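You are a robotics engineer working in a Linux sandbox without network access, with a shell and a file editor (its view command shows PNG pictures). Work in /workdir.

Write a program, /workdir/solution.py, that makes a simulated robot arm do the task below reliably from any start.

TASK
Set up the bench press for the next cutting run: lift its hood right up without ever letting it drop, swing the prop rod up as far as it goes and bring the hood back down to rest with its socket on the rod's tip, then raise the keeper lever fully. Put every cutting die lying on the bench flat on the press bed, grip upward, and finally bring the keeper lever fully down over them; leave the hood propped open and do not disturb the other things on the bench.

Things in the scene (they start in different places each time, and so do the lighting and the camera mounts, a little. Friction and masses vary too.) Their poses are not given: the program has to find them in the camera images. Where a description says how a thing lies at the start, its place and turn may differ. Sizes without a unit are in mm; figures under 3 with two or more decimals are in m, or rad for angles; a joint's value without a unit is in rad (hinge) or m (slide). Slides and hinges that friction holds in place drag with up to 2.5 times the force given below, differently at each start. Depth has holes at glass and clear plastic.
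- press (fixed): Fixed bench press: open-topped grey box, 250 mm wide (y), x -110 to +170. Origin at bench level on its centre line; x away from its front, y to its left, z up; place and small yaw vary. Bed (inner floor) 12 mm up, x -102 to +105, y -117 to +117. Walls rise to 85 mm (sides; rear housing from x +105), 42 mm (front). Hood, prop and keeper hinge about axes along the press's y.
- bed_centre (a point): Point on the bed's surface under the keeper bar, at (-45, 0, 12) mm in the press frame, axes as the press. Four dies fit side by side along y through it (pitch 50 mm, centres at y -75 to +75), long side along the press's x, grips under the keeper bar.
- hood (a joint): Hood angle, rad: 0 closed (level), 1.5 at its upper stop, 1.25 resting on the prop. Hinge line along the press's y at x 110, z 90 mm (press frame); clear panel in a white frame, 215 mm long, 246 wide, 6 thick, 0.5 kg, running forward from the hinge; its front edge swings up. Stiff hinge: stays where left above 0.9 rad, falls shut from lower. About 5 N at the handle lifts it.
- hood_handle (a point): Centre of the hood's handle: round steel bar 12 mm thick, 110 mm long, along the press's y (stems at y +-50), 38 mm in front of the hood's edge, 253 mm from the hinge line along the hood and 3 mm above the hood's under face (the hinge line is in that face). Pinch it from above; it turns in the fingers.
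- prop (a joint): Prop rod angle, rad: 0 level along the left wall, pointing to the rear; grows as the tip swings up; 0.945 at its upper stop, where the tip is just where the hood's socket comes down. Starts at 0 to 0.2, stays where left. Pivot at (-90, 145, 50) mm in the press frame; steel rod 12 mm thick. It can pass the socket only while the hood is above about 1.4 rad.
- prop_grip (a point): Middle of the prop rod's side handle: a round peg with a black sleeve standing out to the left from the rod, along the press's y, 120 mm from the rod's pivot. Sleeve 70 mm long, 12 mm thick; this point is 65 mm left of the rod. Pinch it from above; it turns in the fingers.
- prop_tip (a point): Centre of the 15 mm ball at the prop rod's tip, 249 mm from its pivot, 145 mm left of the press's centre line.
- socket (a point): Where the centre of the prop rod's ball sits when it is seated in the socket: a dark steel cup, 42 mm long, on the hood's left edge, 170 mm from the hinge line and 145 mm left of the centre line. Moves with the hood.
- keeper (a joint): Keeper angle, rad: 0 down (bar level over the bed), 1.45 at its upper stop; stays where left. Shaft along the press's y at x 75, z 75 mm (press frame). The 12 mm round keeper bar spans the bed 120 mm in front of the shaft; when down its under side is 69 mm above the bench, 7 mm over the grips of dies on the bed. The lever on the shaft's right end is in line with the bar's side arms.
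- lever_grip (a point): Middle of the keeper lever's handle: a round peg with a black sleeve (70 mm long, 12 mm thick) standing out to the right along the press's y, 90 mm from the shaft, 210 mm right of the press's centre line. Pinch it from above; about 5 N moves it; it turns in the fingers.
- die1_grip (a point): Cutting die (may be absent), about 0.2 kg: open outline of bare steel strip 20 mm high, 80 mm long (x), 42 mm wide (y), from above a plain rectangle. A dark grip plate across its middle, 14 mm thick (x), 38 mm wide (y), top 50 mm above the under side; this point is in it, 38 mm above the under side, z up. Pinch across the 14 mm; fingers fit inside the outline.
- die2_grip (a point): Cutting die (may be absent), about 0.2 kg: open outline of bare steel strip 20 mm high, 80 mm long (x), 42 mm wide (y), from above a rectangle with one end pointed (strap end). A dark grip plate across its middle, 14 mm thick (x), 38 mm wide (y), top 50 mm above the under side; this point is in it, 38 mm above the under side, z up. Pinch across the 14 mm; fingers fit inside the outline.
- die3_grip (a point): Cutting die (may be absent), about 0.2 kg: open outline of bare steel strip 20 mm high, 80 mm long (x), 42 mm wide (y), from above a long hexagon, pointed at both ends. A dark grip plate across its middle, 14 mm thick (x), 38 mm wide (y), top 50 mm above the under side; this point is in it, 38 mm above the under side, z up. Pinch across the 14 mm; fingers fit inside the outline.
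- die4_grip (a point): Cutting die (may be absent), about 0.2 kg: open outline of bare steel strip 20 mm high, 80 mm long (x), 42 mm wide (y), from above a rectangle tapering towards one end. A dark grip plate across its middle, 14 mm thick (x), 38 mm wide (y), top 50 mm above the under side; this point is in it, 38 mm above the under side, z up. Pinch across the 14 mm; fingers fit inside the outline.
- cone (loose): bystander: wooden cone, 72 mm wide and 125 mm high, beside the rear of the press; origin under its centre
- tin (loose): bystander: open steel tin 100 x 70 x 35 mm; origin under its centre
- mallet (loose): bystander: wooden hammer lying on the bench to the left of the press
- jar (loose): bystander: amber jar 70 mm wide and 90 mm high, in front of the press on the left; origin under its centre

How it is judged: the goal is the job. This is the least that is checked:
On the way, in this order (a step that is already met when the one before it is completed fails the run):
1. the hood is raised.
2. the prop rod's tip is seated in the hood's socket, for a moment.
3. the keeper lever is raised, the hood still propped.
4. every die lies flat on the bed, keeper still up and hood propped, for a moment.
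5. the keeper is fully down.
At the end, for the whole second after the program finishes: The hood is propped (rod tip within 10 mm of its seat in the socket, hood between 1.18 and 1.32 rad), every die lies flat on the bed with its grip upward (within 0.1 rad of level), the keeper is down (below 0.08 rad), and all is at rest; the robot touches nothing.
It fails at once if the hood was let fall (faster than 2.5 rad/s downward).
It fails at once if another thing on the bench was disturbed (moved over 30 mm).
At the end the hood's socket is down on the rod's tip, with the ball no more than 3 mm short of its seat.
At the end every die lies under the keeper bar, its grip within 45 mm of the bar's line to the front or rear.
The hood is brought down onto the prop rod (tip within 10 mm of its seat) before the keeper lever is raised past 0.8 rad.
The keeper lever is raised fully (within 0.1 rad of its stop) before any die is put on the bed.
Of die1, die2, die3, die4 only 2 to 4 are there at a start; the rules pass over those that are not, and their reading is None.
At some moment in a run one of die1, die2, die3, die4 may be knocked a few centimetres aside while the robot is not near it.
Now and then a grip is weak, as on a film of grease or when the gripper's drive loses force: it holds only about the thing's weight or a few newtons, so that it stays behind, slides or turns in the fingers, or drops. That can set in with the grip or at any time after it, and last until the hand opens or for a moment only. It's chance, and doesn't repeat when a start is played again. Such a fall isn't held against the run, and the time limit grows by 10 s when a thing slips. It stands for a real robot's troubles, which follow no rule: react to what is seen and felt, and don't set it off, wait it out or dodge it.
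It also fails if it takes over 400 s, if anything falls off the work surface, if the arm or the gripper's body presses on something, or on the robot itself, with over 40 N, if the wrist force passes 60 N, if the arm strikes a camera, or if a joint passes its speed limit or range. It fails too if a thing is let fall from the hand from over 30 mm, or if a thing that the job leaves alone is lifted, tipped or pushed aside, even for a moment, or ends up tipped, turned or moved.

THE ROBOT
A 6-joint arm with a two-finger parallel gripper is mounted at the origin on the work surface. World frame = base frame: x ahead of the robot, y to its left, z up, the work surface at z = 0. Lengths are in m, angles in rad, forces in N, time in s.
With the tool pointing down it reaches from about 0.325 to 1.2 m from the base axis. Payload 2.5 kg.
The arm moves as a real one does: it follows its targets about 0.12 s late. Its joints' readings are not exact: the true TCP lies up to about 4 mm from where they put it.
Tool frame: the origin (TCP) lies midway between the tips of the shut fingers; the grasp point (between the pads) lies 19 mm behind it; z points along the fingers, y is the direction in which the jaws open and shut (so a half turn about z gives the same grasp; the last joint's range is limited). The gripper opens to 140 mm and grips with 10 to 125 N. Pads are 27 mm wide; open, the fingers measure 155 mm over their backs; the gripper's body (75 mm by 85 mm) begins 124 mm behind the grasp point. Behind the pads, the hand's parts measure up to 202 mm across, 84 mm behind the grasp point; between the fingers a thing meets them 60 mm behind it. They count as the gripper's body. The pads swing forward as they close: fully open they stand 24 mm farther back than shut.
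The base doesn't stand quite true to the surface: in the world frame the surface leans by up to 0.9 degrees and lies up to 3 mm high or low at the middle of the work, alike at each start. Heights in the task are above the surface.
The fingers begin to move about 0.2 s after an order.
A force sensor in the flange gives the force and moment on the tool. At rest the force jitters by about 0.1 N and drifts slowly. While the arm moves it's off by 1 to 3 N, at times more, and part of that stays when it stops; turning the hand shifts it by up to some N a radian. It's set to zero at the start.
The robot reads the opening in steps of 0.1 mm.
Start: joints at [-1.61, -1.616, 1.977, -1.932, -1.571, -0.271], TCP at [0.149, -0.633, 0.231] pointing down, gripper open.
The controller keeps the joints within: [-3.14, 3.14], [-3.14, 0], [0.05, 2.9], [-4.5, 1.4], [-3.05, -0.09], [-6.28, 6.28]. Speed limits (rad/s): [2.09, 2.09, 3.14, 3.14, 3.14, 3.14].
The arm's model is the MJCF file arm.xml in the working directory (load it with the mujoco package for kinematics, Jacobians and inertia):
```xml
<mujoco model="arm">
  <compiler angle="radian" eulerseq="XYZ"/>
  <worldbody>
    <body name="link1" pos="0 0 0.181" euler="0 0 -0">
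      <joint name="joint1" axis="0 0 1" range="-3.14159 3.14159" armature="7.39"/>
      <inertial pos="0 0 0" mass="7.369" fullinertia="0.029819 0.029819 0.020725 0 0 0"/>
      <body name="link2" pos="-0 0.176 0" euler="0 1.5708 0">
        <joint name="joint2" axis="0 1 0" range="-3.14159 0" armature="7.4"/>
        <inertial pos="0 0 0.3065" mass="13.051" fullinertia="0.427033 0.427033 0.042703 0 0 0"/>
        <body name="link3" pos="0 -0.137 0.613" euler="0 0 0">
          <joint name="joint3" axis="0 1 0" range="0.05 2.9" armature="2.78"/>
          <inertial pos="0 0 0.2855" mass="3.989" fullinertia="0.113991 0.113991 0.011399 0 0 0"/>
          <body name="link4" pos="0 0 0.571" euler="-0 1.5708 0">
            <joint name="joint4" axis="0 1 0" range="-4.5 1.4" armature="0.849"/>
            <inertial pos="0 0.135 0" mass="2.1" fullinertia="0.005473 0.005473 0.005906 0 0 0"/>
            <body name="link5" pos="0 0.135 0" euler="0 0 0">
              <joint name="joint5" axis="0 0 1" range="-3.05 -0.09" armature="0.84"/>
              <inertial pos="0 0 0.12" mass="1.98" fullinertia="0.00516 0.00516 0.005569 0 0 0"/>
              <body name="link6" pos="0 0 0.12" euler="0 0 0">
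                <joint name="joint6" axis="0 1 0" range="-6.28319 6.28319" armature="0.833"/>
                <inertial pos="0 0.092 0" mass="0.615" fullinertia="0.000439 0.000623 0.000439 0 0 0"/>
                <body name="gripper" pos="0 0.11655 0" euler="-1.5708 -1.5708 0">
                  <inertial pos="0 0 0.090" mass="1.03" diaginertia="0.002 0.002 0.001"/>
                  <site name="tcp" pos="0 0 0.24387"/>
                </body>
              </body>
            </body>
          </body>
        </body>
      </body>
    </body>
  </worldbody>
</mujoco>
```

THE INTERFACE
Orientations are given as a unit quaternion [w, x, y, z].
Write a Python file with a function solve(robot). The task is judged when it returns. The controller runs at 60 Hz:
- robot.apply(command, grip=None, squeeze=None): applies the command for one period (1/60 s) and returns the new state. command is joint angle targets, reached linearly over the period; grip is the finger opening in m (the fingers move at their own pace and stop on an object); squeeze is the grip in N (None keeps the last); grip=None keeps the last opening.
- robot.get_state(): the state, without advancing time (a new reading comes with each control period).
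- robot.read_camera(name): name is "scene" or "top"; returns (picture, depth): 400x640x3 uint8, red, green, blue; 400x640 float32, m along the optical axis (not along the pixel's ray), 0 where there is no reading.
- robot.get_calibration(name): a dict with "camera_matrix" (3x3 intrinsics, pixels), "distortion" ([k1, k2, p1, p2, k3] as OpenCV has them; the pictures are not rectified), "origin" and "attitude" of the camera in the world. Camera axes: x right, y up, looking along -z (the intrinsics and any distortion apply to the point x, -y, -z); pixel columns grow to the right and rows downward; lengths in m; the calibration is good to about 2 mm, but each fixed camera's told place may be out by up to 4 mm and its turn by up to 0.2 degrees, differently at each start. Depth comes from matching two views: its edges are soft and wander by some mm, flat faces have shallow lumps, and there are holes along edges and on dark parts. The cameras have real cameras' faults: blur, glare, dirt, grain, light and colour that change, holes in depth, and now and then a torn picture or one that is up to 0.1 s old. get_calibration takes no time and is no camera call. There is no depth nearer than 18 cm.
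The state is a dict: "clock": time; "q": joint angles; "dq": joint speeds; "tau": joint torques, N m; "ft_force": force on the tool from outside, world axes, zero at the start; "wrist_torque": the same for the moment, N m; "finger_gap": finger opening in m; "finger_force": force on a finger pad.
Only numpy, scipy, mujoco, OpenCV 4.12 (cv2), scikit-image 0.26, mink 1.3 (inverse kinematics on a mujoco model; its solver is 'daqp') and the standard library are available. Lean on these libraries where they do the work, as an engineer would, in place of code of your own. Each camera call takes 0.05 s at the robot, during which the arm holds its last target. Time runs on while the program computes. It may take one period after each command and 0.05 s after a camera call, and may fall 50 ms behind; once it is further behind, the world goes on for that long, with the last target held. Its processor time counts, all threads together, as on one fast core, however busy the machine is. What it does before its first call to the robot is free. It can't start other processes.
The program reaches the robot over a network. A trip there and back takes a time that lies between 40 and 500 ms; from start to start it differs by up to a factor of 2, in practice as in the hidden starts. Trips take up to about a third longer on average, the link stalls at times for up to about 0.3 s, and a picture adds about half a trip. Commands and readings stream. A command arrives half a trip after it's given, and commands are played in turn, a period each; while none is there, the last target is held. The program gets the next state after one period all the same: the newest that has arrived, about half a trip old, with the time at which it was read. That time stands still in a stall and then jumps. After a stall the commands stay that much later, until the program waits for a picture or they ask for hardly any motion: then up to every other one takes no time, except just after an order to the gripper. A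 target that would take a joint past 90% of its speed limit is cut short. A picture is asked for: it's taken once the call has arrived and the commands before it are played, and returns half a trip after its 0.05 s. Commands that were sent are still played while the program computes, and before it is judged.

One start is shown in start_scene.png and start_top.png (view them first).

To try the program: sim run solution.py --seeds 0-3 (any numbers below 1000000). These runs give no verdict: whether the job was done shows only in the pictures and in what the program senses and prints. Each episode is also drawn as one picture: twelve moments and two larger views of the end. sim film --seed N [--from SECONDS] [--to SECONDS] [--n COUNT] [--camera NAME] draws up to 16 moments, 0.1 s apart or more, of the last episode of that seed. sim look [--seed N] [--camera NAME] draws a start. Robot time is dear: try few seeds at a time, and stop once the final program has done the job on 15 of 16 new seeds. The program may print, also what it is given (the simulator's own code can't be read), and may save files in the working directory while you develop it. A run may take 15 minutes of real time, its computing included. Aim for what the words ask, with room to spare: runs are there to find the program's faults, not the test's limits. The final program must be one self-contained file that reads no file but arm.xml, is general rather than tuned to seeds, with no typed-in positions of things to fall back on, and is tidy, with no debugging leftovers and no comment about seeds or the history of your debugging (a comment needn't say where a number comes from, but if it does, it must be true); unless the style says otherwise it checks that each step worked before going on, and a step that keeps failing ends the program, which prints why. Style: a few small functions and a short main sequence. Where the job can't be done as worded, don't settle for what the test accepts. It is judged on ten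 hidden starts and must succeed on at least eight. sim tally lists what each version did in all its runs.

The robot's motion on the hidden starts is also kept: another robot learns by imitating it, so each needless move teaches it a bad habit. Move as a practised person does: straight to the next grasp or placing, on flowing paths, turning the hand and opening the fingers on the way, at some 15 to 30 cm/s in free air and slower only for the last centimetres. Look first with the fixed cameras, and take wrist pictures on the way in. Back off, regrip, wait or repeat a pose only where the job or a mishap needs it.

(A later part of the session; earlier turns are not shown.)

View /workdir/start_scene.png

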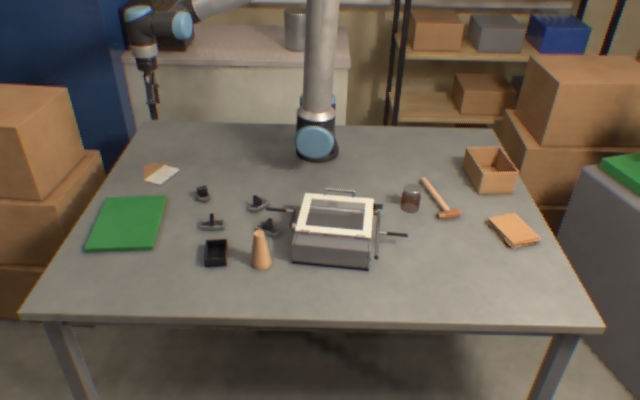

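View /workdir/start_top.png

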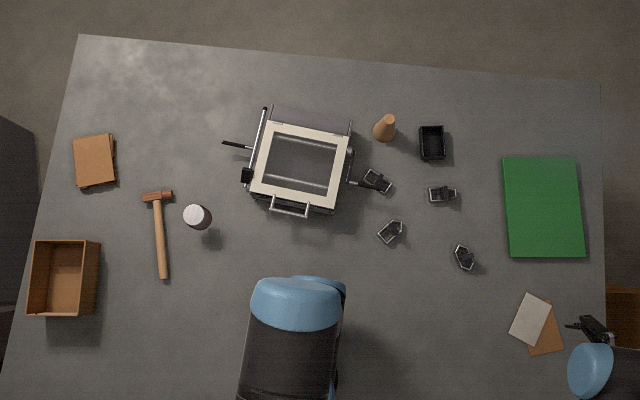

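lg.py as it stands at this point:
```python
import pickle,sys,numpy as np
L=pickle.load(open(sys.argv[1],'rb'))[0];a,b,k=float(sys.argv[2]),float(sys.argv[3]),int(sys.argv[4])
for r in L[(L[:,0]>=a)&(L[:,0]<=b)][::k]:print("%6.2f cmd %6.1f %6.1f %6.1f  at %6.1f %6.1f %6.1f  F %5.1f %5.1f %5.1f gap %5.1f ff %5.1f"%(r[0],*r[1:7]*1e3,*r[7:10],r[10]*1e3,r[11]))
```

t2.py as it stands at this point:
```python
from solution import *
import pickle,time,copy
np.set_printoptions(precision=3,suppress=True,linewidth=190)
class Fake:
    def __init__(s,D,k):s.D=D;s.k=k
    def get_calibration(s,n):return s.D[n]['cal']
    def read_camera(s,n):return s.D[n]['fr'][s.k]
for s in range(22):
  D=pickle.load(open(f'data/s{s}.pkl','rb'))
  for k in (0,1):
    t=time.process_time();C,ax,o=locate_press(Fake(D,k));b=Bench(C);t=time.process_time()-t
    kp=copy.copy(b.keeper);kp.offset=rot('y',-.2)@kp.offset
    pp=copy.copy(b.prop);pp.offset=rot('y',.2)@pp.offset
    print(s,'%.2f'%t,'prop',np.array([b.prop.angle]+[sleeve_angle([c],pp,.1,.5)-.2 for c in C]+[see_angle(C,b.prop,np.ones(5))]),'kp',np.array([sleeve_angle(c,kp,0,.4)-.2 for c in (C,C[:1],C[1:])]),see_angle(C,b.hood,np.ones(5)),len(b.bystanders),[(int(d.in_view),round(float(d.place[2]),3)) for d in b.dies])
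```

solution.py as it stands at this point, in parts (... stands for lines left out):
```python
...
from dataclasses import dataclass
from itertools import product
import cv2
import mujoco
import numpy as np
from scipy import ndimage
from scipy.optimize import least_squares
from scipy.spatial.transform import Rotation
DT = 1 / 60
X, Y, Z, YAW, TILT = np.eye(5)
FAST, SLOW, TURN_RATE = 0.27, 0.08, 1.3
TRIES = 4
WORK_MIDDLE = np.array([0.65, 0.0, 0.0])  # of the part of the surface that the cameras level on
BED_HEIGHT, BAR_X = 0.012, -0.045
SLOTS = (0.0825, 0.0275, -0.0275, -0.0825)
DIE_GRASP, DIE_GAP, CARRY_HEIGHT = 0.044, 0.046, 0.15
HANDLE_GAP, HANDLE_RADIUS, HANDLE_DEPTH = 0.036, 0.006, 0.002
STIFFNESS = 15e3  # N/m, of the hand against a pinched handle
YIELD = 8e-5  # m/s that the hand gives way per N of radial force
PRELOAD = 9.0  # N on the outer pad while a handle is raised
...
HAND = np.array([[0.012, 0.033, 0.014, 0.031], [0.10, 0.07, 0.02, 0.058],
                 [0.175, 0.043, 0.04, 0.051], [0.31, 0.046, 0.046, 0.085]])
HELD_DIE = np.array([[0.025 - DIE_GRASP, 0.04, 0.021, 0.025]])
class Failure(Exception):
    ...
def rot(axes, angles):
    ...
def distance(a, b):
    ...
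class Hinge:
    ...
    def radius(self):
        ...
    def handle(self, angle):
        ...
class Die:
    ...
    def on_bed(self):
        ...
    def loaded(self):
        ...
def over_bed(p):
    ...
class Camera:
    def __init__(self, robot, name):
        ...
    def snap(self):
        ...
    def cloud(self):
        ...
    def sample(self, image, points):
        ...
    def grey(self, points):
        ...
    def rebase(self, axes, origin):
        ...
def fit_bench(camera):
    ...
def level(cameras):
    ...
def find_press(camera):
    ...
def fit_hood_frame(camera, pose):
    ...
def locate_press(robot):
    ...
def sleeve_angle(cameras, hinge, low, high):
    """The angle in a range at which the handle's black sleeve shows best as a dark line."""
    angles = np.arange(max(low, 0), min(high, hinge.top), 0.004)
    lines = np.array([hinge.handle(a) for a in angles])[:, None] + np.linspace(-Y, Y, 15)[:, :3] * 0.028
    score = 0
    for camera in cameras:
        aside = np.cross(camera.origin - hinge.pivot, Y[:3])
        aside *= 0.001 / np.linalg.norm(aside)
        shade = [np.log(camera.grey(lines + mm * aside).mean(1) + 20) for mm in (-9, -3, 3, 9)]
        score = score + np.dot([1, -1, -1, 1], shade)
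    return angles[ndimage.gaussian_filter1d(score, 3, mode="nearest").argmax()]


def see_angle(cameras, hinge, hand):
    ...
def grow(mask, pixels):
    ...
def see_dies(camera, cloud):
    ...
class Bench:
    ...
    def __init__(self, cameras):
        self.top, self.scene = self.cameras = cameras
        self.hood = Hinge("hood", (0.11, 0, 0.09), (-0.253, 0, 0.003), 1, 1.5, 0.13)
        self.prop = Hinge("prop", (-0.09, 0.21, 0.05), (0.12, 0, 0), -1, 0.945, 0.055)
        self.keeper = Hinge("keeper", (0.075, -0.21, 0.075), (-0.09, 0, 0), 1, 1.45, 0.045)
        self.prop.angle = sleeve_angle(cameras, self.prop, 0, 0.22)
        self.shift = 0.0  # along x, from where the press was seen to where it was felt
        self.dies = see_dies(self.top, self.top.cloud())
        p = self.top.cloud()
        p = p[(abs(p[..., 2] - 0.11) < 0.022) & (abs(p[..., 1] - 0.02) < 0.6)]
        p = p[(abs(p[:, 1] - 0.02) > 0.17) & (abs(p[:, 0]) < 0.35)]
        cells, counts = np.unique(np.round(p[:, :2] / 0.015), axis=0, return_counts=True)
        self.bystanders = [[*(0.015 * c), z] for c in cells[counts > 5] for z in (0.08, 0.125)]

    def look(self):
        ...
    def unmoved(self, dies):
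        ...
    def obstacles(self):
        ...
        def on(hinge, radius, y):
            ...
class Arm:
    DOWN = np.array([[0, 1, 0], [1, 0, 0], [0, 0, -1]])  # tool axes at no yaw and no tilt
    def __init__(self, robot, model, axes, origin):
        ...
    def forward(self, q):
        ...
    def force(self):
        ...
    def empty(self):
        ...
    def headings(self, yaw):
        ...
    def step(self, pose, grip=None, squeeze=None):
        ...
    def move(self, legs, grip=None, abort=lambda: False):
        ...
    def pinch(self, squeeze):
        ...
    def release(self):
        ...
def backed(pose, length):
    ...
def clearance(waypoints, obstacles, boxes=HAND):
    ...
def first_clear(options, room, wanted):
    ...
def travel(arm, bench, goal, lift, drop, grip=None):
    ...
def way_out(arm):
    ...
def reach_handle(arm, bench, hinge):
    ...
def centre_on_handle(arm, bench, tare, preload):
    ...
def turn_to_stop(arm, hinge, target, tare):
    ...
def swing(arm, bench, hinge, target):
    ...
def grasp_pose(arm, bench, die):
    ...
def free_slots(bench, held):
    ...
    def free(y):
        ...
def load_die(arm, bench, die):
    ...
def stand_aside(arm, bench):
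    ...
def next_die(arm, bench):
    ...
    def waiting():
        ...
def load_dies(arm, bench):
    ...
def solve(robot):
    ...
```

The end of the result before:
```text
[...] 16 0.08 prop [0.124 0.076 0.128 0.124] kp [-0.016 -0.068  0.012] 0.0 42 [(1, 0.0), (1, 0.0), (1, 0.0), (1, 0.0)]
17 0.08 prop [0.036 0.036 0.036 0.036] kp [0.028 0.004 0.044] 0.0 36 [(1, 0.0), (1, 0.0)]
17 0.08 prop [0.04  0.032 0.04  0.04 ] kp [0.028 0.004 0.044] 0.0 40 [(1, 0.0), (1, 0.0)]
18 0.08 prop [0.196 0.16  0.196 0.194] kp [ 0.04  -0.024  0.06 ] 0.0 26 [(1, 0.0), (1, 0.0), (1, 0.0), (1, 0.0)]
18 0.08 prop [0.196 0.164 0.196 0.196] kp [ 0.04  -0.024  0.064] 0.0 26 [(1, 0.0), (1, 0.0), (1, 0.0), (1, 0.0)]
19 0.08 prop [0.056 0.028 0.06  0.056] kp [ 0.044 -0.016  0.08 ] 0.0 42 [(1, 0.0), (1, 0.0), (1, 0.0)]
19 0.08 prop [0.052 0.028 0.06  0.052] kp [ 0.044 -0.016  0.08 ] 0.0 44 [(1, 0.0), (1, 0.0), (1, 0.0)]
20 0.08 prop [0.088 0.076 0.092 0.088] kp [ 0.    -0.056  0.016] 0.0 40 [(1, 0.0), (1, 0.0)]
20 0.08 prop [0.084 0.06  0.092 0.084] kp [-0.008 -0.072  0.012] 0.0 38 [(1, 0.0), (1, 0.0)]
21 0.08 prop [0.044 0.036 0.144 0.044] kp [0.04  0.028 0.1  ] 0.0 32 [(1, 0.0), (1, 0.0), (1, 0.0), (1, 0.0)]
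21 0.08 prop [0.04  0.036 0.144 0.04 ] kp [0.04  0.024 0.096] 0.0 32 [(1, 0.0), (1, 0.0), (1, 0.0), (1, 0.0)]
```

```bash
cd /workdir; cat > t3.py <<'E'
exec(open('t2.py').read().split('for s in')[0])
T=[]
for s in (21,5,3,11,16,2):
  D=pickle.load(open(f'data/s{s}.pkl','rb'));C,ax,o=locate_press(Fake(D,0));b=Bench(C);row=[]
  for c in C:
    for h in(b.prop,b.keeper):
      pr=lambda p:(lambda q:q[:2]/q[2])((p-c.origin)@c.axes@c.matrix.T)
      uv=pr(h.handle(h.angle)).round().astype(int)
      t=cv2.resize(c.picture[uv[1]-12:uv[1]+12,uv[0]-25:uv[0]+25,::-1],None,fx=8,fy=8,interpolation=cv2.INTER_CUBIC)
      for y in(-.035,0,.035):cv2.circle(t,((pr(h.handle(h.angle)+[0,y,0])-uv+[25.5,12.5])*8).astype(int),2,(0,0,255),-1)
      row.append(t)
  T.append(np.hstack(row))
cv2.imwrite('pics/a.png',np.vstack(T))
E
python t3.py
```

View /workdir/pics/a.png

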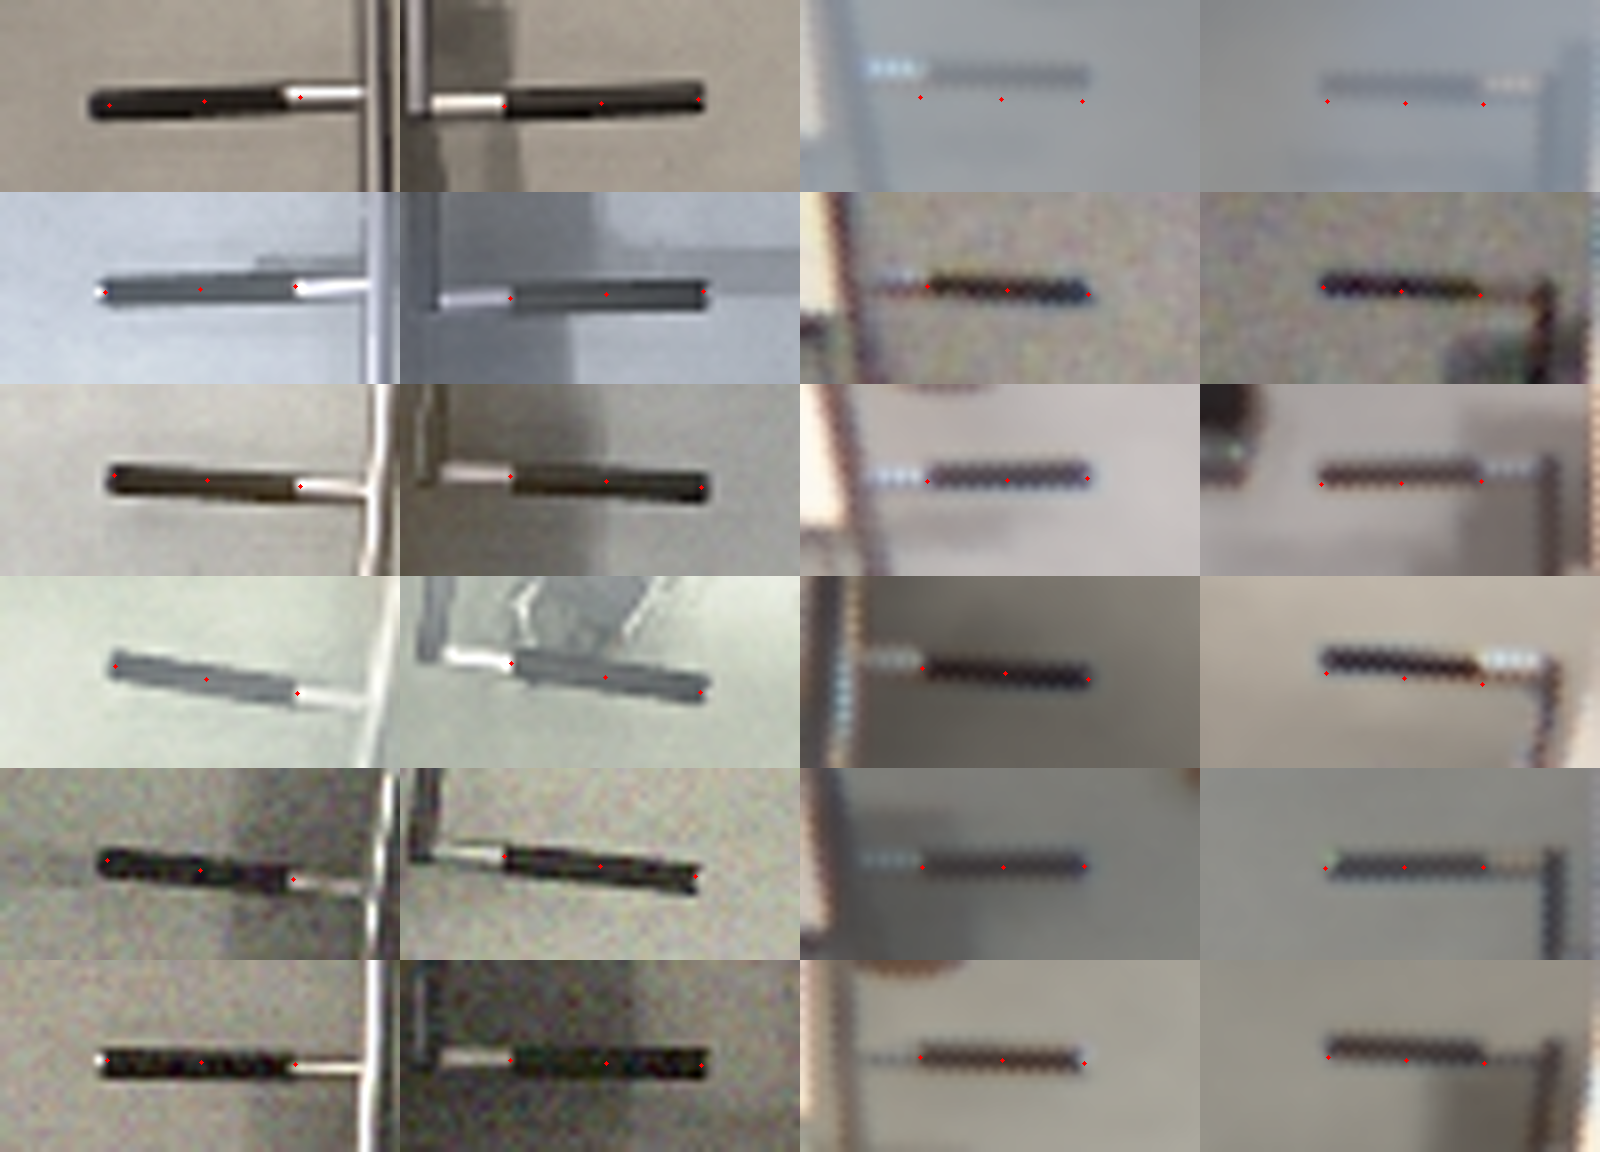

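```bash
cd /workdir; python - <<'E'
s=open('solution.py').read()
s=s.replace("""        score = score + np.dot([1, -1, -1, 1], shade)
""","""        contrast = np.dot([1, -1, -1, 1], shade)
        score = score + contrast / max(contrast.max(), 0.1)
""")
s=s.replace("""        self.prop.angle = sleeve_angle(cameras, self.prop, 0, 0.22)
""","""        for hinge in (self.prop, self.keeper):
            hinge.angle = sleeve_angle([self.scene], hinge, 0, 0.22)
""")
open('solution.py','w').write(s)
E
cat > wrap.py <<'E'

import pickle as _pk, traceback as _tb
_solve=solve;_LOG=[];_PICS=[];_EV=[];_G={}
np.set_printoptions(precision=3,suppress=True,linewidth=190)
def _now(): return _LOG[-1][0] if _LOG else 0
def _ev(*a): _EV.append("%6.2f "%_now()+" ".join(str(x) for x in a))
_step=Arm.step
def _s(self,pose,grip=None,squeeze=None):
    _step(self,pose,grip,squeeze);st=self.state;_G['arm']=self
    _LOG.append((st['clock'],*pose[:3],*self.forward(st['q'])[0],*self.force(),st['finger_gap'],st['finger_force'],*pose[3:],*(st['wrist_torque']@self.axes)))
Arm.step=_s
_snap=Camera.snap
def _sn(self):
    _snap(self);_G[self.name]=self;_PICS.append((_now(),self.name,self.picture,self.depth))
Camera.snap=_sn
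_look=Bench.look
def _lk(self,*a):
    r=_look(self,*a);_G['bench']=self;_ev('look',len(_PICS)-1,' '.join("(%d %d %d %d%s)"%(*(d.place*1e3),(np.degrees(d.yaw)+90)%180-90,'' if d.in_view else ' hid') for d in self.dies));return r
Bench.look=_lk
_tts=turn_to_stop
def turn_to_stop(arm,hinge,target,tare):
    n=len(_LOG);a0=hinge.angle;r=_tts(arm,hinge,target,tare);L=np.array(_LOG[n-1:])
    o=L[:,4:7]-hinge.pivot;o[:,1]=0;o/=np.linalg.norm(o,axis=1)[:,None];fr=((L[:,7:10]-tare)*o).sum(1)
    _ev('turn',hinge.name,'%.3f->%.3f'%(a0,hinge.angle),r,'T %.1f'%(len(L)/60),'Fr',fr[::20].round().astype(int),'max %.0f'%np.linalg.norm(L[:,7:10],axis=1).max(),'pinch %.0f'%np.linalg.norm(np.array(_LOG[n-30:n])[:,7:10],axis=1).max());return r
_coh=centre_on_handle
def centre_on_handle(arm,bench,*a):
    r=_coh(arm,bench,*a);_ev('shift %.1f'%(bench.shift*1e3));return r
_ld=load_die
def load_die(arm,bench,die):
    n=len(_LOG);p=die.place;r=_ld(arm,bench,die);L=np.array(_LOG[n-1:])
    _ev('die',p,'->',arm.pose,r,'Fmax %.0f'%np.linalg.norm(L[:,7:10],axis=1).max(),'Fend',L[-1,7:10].round(1));return r
def solve(robot):
    key="%.6f"%robot.get_calibration('top')['origin'][0];print("KEY",key)
    try:
        _solve(robot)
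        b=_G['bench'];b.look();b.scene.snap()
        _ev('END',[round(float(see_angle(b.cameras,h,_G['arm'].pose)),3) for h in(b.hood,b.prop,b.keeper)])
    finally:
        _pk.dump((np.array(_LOG),_PICS,{n:{k:v for k,v in vars(_G[n]).items() if k not in('robot','rays')} for n in('top','scene')},_EV),open('data/run_%s.pkl'%key,'wb'))
E
cat > go.py <<'E'
import subprocess,sys,re,os,pickle,numpy as np
open('dev.py','w').write(open('solution.py').read()+open('wrap.py').read()+(open(os.environ['X']).read() if 'X' in os.environ else ''))
o=subprocess.run(['sim','run','dev.py','--seeds',sys.argv[1]],capture_output=True,text=True);o=o.stdout+o.stderr
for l in o.splitlines():
    m=re.match(r'seed (\d+):',l)
    if m:s=m[1]
    if 'KEY' in l:
        try:
            os.rename('data/run_%s.pkl'%l.split()[1],f'data/r{s}.pkl');D=pickle.load(open(f'data/r{s}.pkl','rb'));L=D[0]
            F=np.linalg.norm(L[:,7:10],axis=1)
            print('\n'.join(D[3] if len(sys.argv)<3 else D[3][-2:]));print('   peak %.0f at %.2f'%(F.max(),L[F.argmax(),0]),L[F.argmax(),1:4].round(3),L[F.argmax(),7:10].round())
        except Exception as e:print(e)
    elif 'printed' not in l:print(l.replace('(forces smoothed over 0.04 s; joint_speed as a share of its limit)',''))
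E
time python go.py 3
```

```text
seed 3: stopped at 56.60 s: the arm or the gripper's body pressed on something with over 40 N (56.6 s, 0.05 s of it while the program computed)
  peaks : {'wrist_N': 46.78, 'joint_speed': 0.85}
  5.37 shift -2.6
  9.77 turn hood 0.000->1.507 True T 4.4 Fr [18 -3 -3 -2  5 12 22 15  6  3 -1 -1 -1  2] max 27 pinch 28
 14.29 shift -2.9
 17.97 turn prop 0.036->0.975 True T 3.7 Fr [-3  5  6  8  9  9  9  9  9  9  9  8] max 14 pinch 9
 18.15 look 2 (6 -397 0 -28) (-41 -20 25 -7) (-157 -307 0 -22) (-172 -445 0 31) (-498 -134 0 -27 hid) (-534 -166 0 -63 hid)
 23.82 turn hood 1.500->1.240 True T 2.2 Fr [3 2 2 2 2 2 0] max 9 pinch 8
 27.52 shift -1.9
 33.21 turn keeper 0.068->1.501 True T 5.7 Fr [-14   1  -1   5  16  30  35  20  18  25  21  13  13   8   6   5   4   8] max 38 pinch 21
 33.33 look 3 (-169 -448 0 27) (6 -397 0 -28 hid) (-157 -307 0 -22 hid) (-498 -134 0 -27 hid) (-534 -166 0 -63 hid)
 36.33 look 4 (-11 -330 0 -20) (-158 -306 0 -11) (-169 -448 0 27 hid) (6 -397 0 -28 hid) (-498 -134 0 -27 hid) (-534 -166 0 -63 hid)
 40.55 die [-0.17  -0.448  0.   ] -> [-0.045  0.083  0.056 -3.142  0.   ] True Fmax 22 Fend [-1.  -1.  -3.7]
 40.55 look 5 (-11 -330 0 -25) (-157 -306 0 -12) (-498 -134 0 -27 hid) (-534 -166 0 -63 hid) (-45 82 12 0 hid)
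 43.83 look 6 (-10 -329 0 -20) (-43 83 12 -7) (-157 -306 0 -12 hid) (-498 -134 0 -27 hid) (-534 -166 0 -63 hid)
 47.38 die [-0.158 -0.307  0.   ] -> [-0.045  0.028  0.056 -3.142  0.   ] True Fmax 6 Fend [-1.  -0.9 -3.3]
 47.38 look 7 (-11 -330 0 -24) (-43 83 12 -7 hid) (-498 -134 0 -27 hid) (-534 -166 0 -63 hid) (-45 27 12 0 hid)
 50.42 look 8 (-45 82 12 -6) (-42 28 12 2) (-11 -330 0 -24 hid) (-498 -134 0 -27 hid) (-534 -166 0 -63 hid)
 53.78 die [-0.012 -0.33   0.   ] -> [-0.045 -0.028  0.056 -3.142  0.   ] True Fmax 6 Fend [ 0.6 -1.8 -2.5]
 53.78 look 9 (-45 82 12 -6 hid) (-42 28 12 2 hid) (-498 -134 0 -27 hid) (-534 -166 0 -63 hid) (-45 -27 12 0 hid) (77 83 23 -17 hid) (75 -92 23 -30 hid)
   peak 38 at 29.37 [ 0.007 -0.21   0.137] [-34.  -3.  15.]
seed 3 drawn, picture: /workdir/pics/film_25_3.png
1 run

real	1m4.680s
user	0m0.414s
sys	0m0.065s
```

```bash
cd /workdir; cat > vp.py <<'E'
from solution import *
import pickle,sys
def cam(D,i):
    t,n,im,d=D[1][i];c=Camera.__new__(Camera);vars(c).update(D[2][n]);c.picture,c.depth=im,d
    v,u=np.indices(d.shape);c.rays=np.dstack([u,v,np.ones_like(u)])@np.linalg.inv(c.matrix).T;return c
if __name__=='__main__':
  D=pickle.load(open(f'data/r{sys.argv[1]}.pkl','rb'));rows=[]
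  for i in sys.argv[2:]:
    c=cam(D,int(i));z=c.cloud()[...,2]
    h=cv2.applyColorMap(np.nan_to_num(np.clip((z+.015)/.125*255,0,255)).astype(np.uint8),cv2.COLORMAP_TURBO);h[np.isnan(z)]=0
    x,y=(200,110) if c.name=='top' else (140,120)
    rows.append(np.hstack([cv2.resize(a[y:y+170,x:x+300],None,fx=3,fy=3,interpolation=cv2.INTER_CUBIC) for a in(c.picture[...,::-1],h)]))
  cv2.imwrite('pics/a.png',np.vstack(rows))
E
python vp.py 3 3 8 9; python lg.py data/r3.pkl 27.3 33.3 6;python lg.py data/r3.pkl 16.5 18.2 5; python lg.py data/r3.pkl 36.3 37.3 4
```

View /workdir/pics/a.png

```text
 27.32 cmd  -17.6 -210.0   79.1  at  -16.6 -210.0   79.6  F  13.5   0.3  -6.7 gap  11.2 ff   9.9
 27.39 cmd  -17.1 -210.0   79.1  at  -16.6 -210.0   79.6  F  13.4   0.8  -6.7 gap  11.2 ff   9.9
 27.52 cmd  -16.1 -210.0   79.1  at  -16.6 -210.0   79.6  F  13.3   0.2  -7.0 gap  11.2 ff   9.9
 27.62 cmd  -15.9 -210.0   79.1  at  -16.6 -210.0   79.6  F  13.2   0.5  -6.7 gap  11.2 ff   9.9
 27.71 cmd  -15.7 -210.0   79.6  at  -16.3 -210.0   79.6  F   7.7  -0.2  -2.6 gap  11.2 ff  10.0
 27.82 cmd  -15.4 -210.0   82.6  at  -16.0 -210.0   79.3  F  -0.3  -0.7   0.7 gap  10.5 ff  18.7
 27.92 cmd  -14.7 -210.0   87.3  at  -16.0 -210.0   79.2  F  -1.8  -1.4   1.3 gap  10.5 ff  18.7
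 28.02 cmd  -13.9 -210.0   91.7  at  -16.0 -209.9   79.6  F   0.8  -4.3  -9.2 gap  10.5 ff  18.0
 28.11 cmd  -13.1 -210.0   95.2  at  -15.9 -209.9   81.6  F   0.5  -4.5 -10.0 gap  10.5 ff  17.9
 28.23 cmd  -12.1 -210.0   98.9  at  -15.4 -209.9   86.3  F  -2.4  -4.9  -9.6 gap  10.5 ff  17.9
 28.29 cmd  -10.8 -210.0  103.2  at  -15.2 -209.9   88.5  F  -2.7  -4.5  -9.1 gap  10.5 ff  17.9
 28.43 cmd   -9.2 -210.0  107.7  at  -14.4 -209.9   93.0  F  -4.6  -4.3  -7.8 gap  10.5 ff  18.0
 28.51 cmd   -7.4 -210.0  112.2  at  -13.8 -209.9   95.9  F  -6.9  -3.8  -7.9 gap  10.5 ff  18.0
 28.62 cmd   -5.3 -210.0  116.7  at  -12.7 -209.9  100.5  F  -9.8  -5.1  -6.9 gap  10.5 ff  18.2
 28.72 cmd   -3.0 -210.0  121.1  at  -11.5 -209.9  104.4  F -14.0  -5.0  -5.8 gap  10.5 ff  18.3
 28.82 cmd   -0.5 -210.0  125.6  at  -10.0 -209.9  108.8  F -17.3  -4.6  -3.9 gap  10.5 ff  18.6
 28.92 cmd    2.3 -210.0  130.0  at   -8.3 -209.9  113.2  F -20.8  -5.6  -2.2 gap  10.5 ff  18.8
 29.02 cmd    4.8 -210.0  133.6  at   -6.3 -209.9  117.6  F -23.2  -5.4   1.7 gap  10.5 ff  19.2
 29.11 cmd    6.4 -210.0  135.8  at   -4.2 -209.9  121.7  F -27.0  -4.5   5.0 gap  10.5 ff  19.6
 29.22 cmd    6.8 -210.0  136.6  at   -1.5 -209.9  126.5  F -30.9  -4.4   8.5 gap  10.5 ff  20.1
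 29.28 cmd    6.6 -210.0  136.7  at    0.3 -209.9  129.3  F -33.7  -3.2  12.1 gap  10.6 ff  20.4
 29.43 cmd    6.5 -210.0  136.9  at    3.3 -210.0  133.7  F -33.9  -1.6  15.7 gap  10.6 ff  20.7
 29.51 cmd    6.3 -210.0  137.0  at    4.1 -210.0  135.0  F -32.4  -1.8  15.1 gap  10.6 ff  20.5
 29.62 cmd    6.1 -210.0  137.1  at    4.5 -210.0  135.7  F -27.7  -1.7  11.6 gap  10.5 ff  19.8
 29.73 cmd    6.5 -210.0  137.8  at    4.5 -210.0  136.0  F -23.9  -2.6   8.7 gap  10.5 ff  19.3
 29.82 cmd    7.9 -210.0  139.7  at    4.5 -210.0  136.2  F -21.5  -3.1   6.6 gap  10.5 ff  19.0
 29.92 cmd   10.3 -210.0  142.5  at    4.5 -210.0  136.3  F -18.6  -3.4   5.2 gap  10.5 ff  18.8
 29.99 cmd   13.7 -210.0  146.1  at    4.8 -209.9  136.8  F -17.8  -3.0   4.5 gap  10.5 ff  18.6
 30.12 cmd   17.7 -210.0  149.9  at    6.6 -209.9  139.1  F -17.9  -3.2   4.8 gap  10.5 ff  18.6
 30.19 cmd   21.7 -210.0  153.3  at    8.1 -209.9  140.9  F -18.7  -2.6   5.5 gap  10.5 ff  18.6
 30.32 cmd   25.4 -210.0  156.2  at   11.9 -209.9  145.0  F -20.7  -2.9   8.1 gap  10.5 ff  18.9
 30.39 cmd   28.4 -210.0  158.4  at   14.7 -209.9  147.8  F -21.9  -1.1  10.5 gap  10.5 ff  19.0
 30.52 cmd   29.9 -210.0  159.5  at   20.1 -210.0  152.6  F -22.6   0.8  13.7 gap  10.5 ff  19.2
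 30.60 cmd   30.6 -210.0  160.1  at   23.1 -210.0  155.0  F -21.4   1.4  15.8 gap  10.5 ff  19.1
 30.72 cmd   31.2 -210.0  160.7  at   26.8 -210.0  157.8  F -19.3   2.5  16.2 gap  10.5 ff  18.9
 30.82 cmd   32.4 -210.0  161.6  at   28.5 -210.0  159.0  F -17.6   2.4  14.0 gap  10.5 ff  18.7
 30.89 cmd   34.8 -210.0  163.0  at   29.2 -210.0  159.6  F -16.2   1.6  12.7 gap  10.5 ff  18.5
 31.02 cmd   38.5 -210.0  165.1  at   30.1 -209.9  160.3  F -14.5   1.0   8.8 gap  10.5 ff  18.1
 31.12 cmd   44.6 -210.0  167.8  at   31.1 -209.9  161.0  F -13.2   0.3   6.9 gap  10.5 ff  18.0
 31.18 cmd   50.3 -210.0  170.0  at   32.1 -209.9  161.6  F -12.6   0.5   6.7 gap  10.5 ff  17.9
 31.32 cmd   54.1 -210.0  171.2  at   36.0 -209.9  163.8  F -12.1   0.1   5.9 gap  10.5 ff  17.8
 31.42 cmd   56.7 -210.0  171.9  at   41.0 -209.9  166.3  F -12.2   1.4   7.9 gap  10.5 ff  17.8
 31.50 cmd   58.4 -210.0  172.4  at   46.0 -209.9  168.5  F -10.8   2.9   8.4 gap  10.5 ff  17.7
 31.60 cmd   59.5 -210.0  172.7  at   51.0 -209.9  170.3  F -10.1   2.2   8.3 gap  10.5 ff  17.5
 31.72 cmd   60.2 -210.0  173.0  at   54.9 -209.9  171.5  F  -8.7   1.7   7.0 gap  10.5 ff  17.5
 31.81 cmd   60.7 -210.0  173.1  at   56.9 -209.9  172.1  F  -9.0   1.9   6.8 gap  10.5 ff  17.5
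 31.93 cmd   61.1 -210.0  173.3  at   58.6 -209.9  172.5  F  -8.3   1.9   4.4 gap  10.5 ff  17.5
 32.02 cmd   61.5 -210.0  173.4  at   59.4 -209.9  172.8  F  -7.7   2.5   4.6 gap  10.5 ff  17.5
 32.12 cmd   61.9 -210.0  173.5  at   60.0 -209.8  172.9  F  -7.9   1.2   3.9 gap  10.5 ff  17.5
 32.23 cmd   62.3 -210.0  173.6  at   60.4 -209.8  173.0  F  -7.5   1.8   3.7 gap  10.5 ff  17.5
 32.29 cmd   62.7 -210.0  173.7  at   60.7 -209.8  173.1  F  -8.2   1.8   2.9 gap  10.5 ff  17.5
 32.41 cmd   63.1 -210.0  173.8  at   61.1 -209.8  173.2  F  -8.3   1.3   2.5 gap  10.5 ff  17.5
 32.51 cmd   63.5 -210.0  173.9  at   61.5 -209.8  173.3  F  -8.8   0.8   2.0 gap  10.5 ff  17.5
 32.62 cmd   63.9 -210.0  174.0  at   61.9 -209.8  173.4  F  -7.6   0.5   1.9 gap  10.5 ff  17.5
 32.73 cmd   64.3 -210.0  174.1  at   62.3 -209.8  173.5  F  -7.8   0.7   2.0 gap  10.5 ff  17.5
 32.83 cmd   64.7 -210.0  174.2  at   62.7 -209.8  173.5  F  -8.1   0.4   1.8 gap  10.5 ff  17.5
 32.91 cmd   65.1 -210.0  174.3  at   63.0 -209.8  173.6  F  -6.7   1.1   2.4 gap  10.5 ff  17.5
 33.02 cmd   65.5 -210.0  174.4  at   63.4 -209.8  173.7  F  -9.8   1.0   2.9 gap  10.5 ff  17.6
 33.07 cmd   65.8 -210.0  174.5  at   63.5 -209.8  173.7  F -11.1   1.4   3.8 gap  10.5 ff  17.8
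 33.23 cmd   66.2 -210.0  174.6  at   63.7 -209.8  173.7  F -16.7   1.4   6.2 gap  10.5 ff  18.3
 16.51 cmd  -20.5  210.0  148.3  at   -5.0  209.9  135.0  F   9.0  -3.3   0.2 gap  10.6 ff  17.5
 16.62 cmd  -21.4  210.0  149.0  at   -9.9  209.9  140.4  F   9.1  -3.2   0.9 gap  10.5 ff  17.5
 16.70 cmd  -22.0  210.0  149.5  at  -13.2  209.9  143.7  F   8.8  -4.8   1.4 gap  10.5 ff  17.5
 16.77 cmd  -22.4  210.0  149.9  at  -15.3  209.9  145.7  F   8.2  -4.2   0.5 gap  10.5 ff  17.5
 16.84 cmd  -22.7  210.0  150.2  at  -17.1  209.9  147.3  F   9.4  -3.2   0.1 gap  10.5 ff  17.5
 16.93 cmd  -23.0  210.0  150.4  at  -18.7  209.8  148.7  F   8.6  -2.8   1.3 gap  10.5 ff  17.5
 17.03 cmd  -23.2  210.0  150.6  at  -19.9  209.8  149.7  F   9.0  -3.3   1.8 gap  10.5 ff  17.5
 17.12 cmd  -23.5  210.0  150.9  at  -20.6  209.8  150.3  F   9.7  -3.8   1.5 gap  10.5 ff  17.4
 17.20 cmd  -23.7  210.0  151.1  at  -21.0  209.8  150.7  F   9.8  -2.8   1.6 gap  10.5 ff  17.5
 17.27 cmd  -24.0  210.0  151.3  at  -21.3  209.8  151.0  F   9.7  -3.6   1.4 gap  10.5 ff  17.5
 17.37 cmd  -24.2  210.0  151.6  at  -21.6  209.8  151.3  F   9.1  -3.4   1.9 gap  10.5 ff  17.5
 17.45 cmd  -24.5  210.0  151.8  at  -21.9  209.8  151.5  F   9.2  -3.3   1.5 gap  10.5 ff  17.4
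 17.48 cmd  -24.8  210.0  152.0  at  -22.0  209.8  151.6  F   8.9  -3.5   1.7 gap  10.5 ff  17.4
 17.62 cmd  -25.0  210.0  152.3  at  -22.5  209.8  151.9  F   9.1  -3.2   1.3 gap  10.5 ff  17.4
 17.70 cmd  -25.3  210.0  152.5  at  -22.7  209.8  152.1  F   9.5  -3.1   1.0 gap  10.5 ff  17.4
 17.78 cmd  -25.5  210.0  152.7  at  -23.0  209.8  152.4  F   9.0  -3.3   1.4 gap  10.5 ff  17.5
 17.87 cmd  -25.8  210.0  152.9  at  -23.3  209.8  152.6  F   8.7  -3.1   1.1 gap  10.5 ff  17.4
 17.94 cmd  -26.1  210.0  153.2  at  -23.5  209.8  152.8  F  12.5  -2.7  -1.8 gap  10.5 ff  17.5
 17.98 cmd  -26.3  210.0  153.3  at  -23.5  209.8  152.9  F  14.3  -2.7  -5.0 gap  10.5 ff  17.4
 18.12 cmd  -26.3  210.0  153.3  at  -23.8  209.8  153.1  F  19.6  -2.3 -10.9 gap  10.5 ff  17.4
 36.33 cmd -169.8 -448.5   44.0  at -170.0 -448.3   51.6  F  -0.3   0.5  -0.8 gap  46.0 ff   0.0
 36.67 cmd -169.8 -448.5   44.0  at -169.9 -448.5   44.0  F  -0.1  -0.2  -0.2 gap  46.0 ff   0.0
 36.73 cmd -169.8 -448.5   44.0  at -169.9 -448.5   44.0  F  -0.2  -0.1  -0.7 gap  40.0 ff   0.0
 36.83 cmd -169.8 -448.5   44.0  at -169.8 -448.5   44.0  F   1.3   0.1   0.2 gap  15.3 ff   0.0
 36.89 cmd -169.8 -448.5   44.0  at -169.8 -448.6   44.1  F   0.1  -1.0   1.9 gap  13.2 ff  16.8
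 36.95 cmd -169.8 -448.5   44.0  at -169.8 -448.6   44.1  F  -0.4  -0.6   0.3 gap  13.2 ff  16.6
 36.95 cmd -169.8 -448.5   44.8  at -169.8 -448.6   44.1  F  -0.4  -0.6   0.3 gap  13.2 ff  16.6
 36.95 cmd -169.8 -448.5   47.5  at -169.8 -448.6   44.1  F  -0.4  -0.6   0.3 gap  13.2 ff  16.6
 37.14 cmd -169.8 -448.5   53.6  at -169.8 -448.6   44.1  F  -0.3  -1.0   0.3 gap  13.2 ff  16.6
 37.21 cmd -169.8 -448.5   63.2  at -169.8 -448.6   44.1  F  -0.5  -0.7   0.6 gap  13.2 ff  16.6
 37.29 cmd -169.8 -448.5   75.6  at -169.8 -448.6   44.1  F  -0.1  -0.9   0.7 gap  13.2 ff  16.6
```

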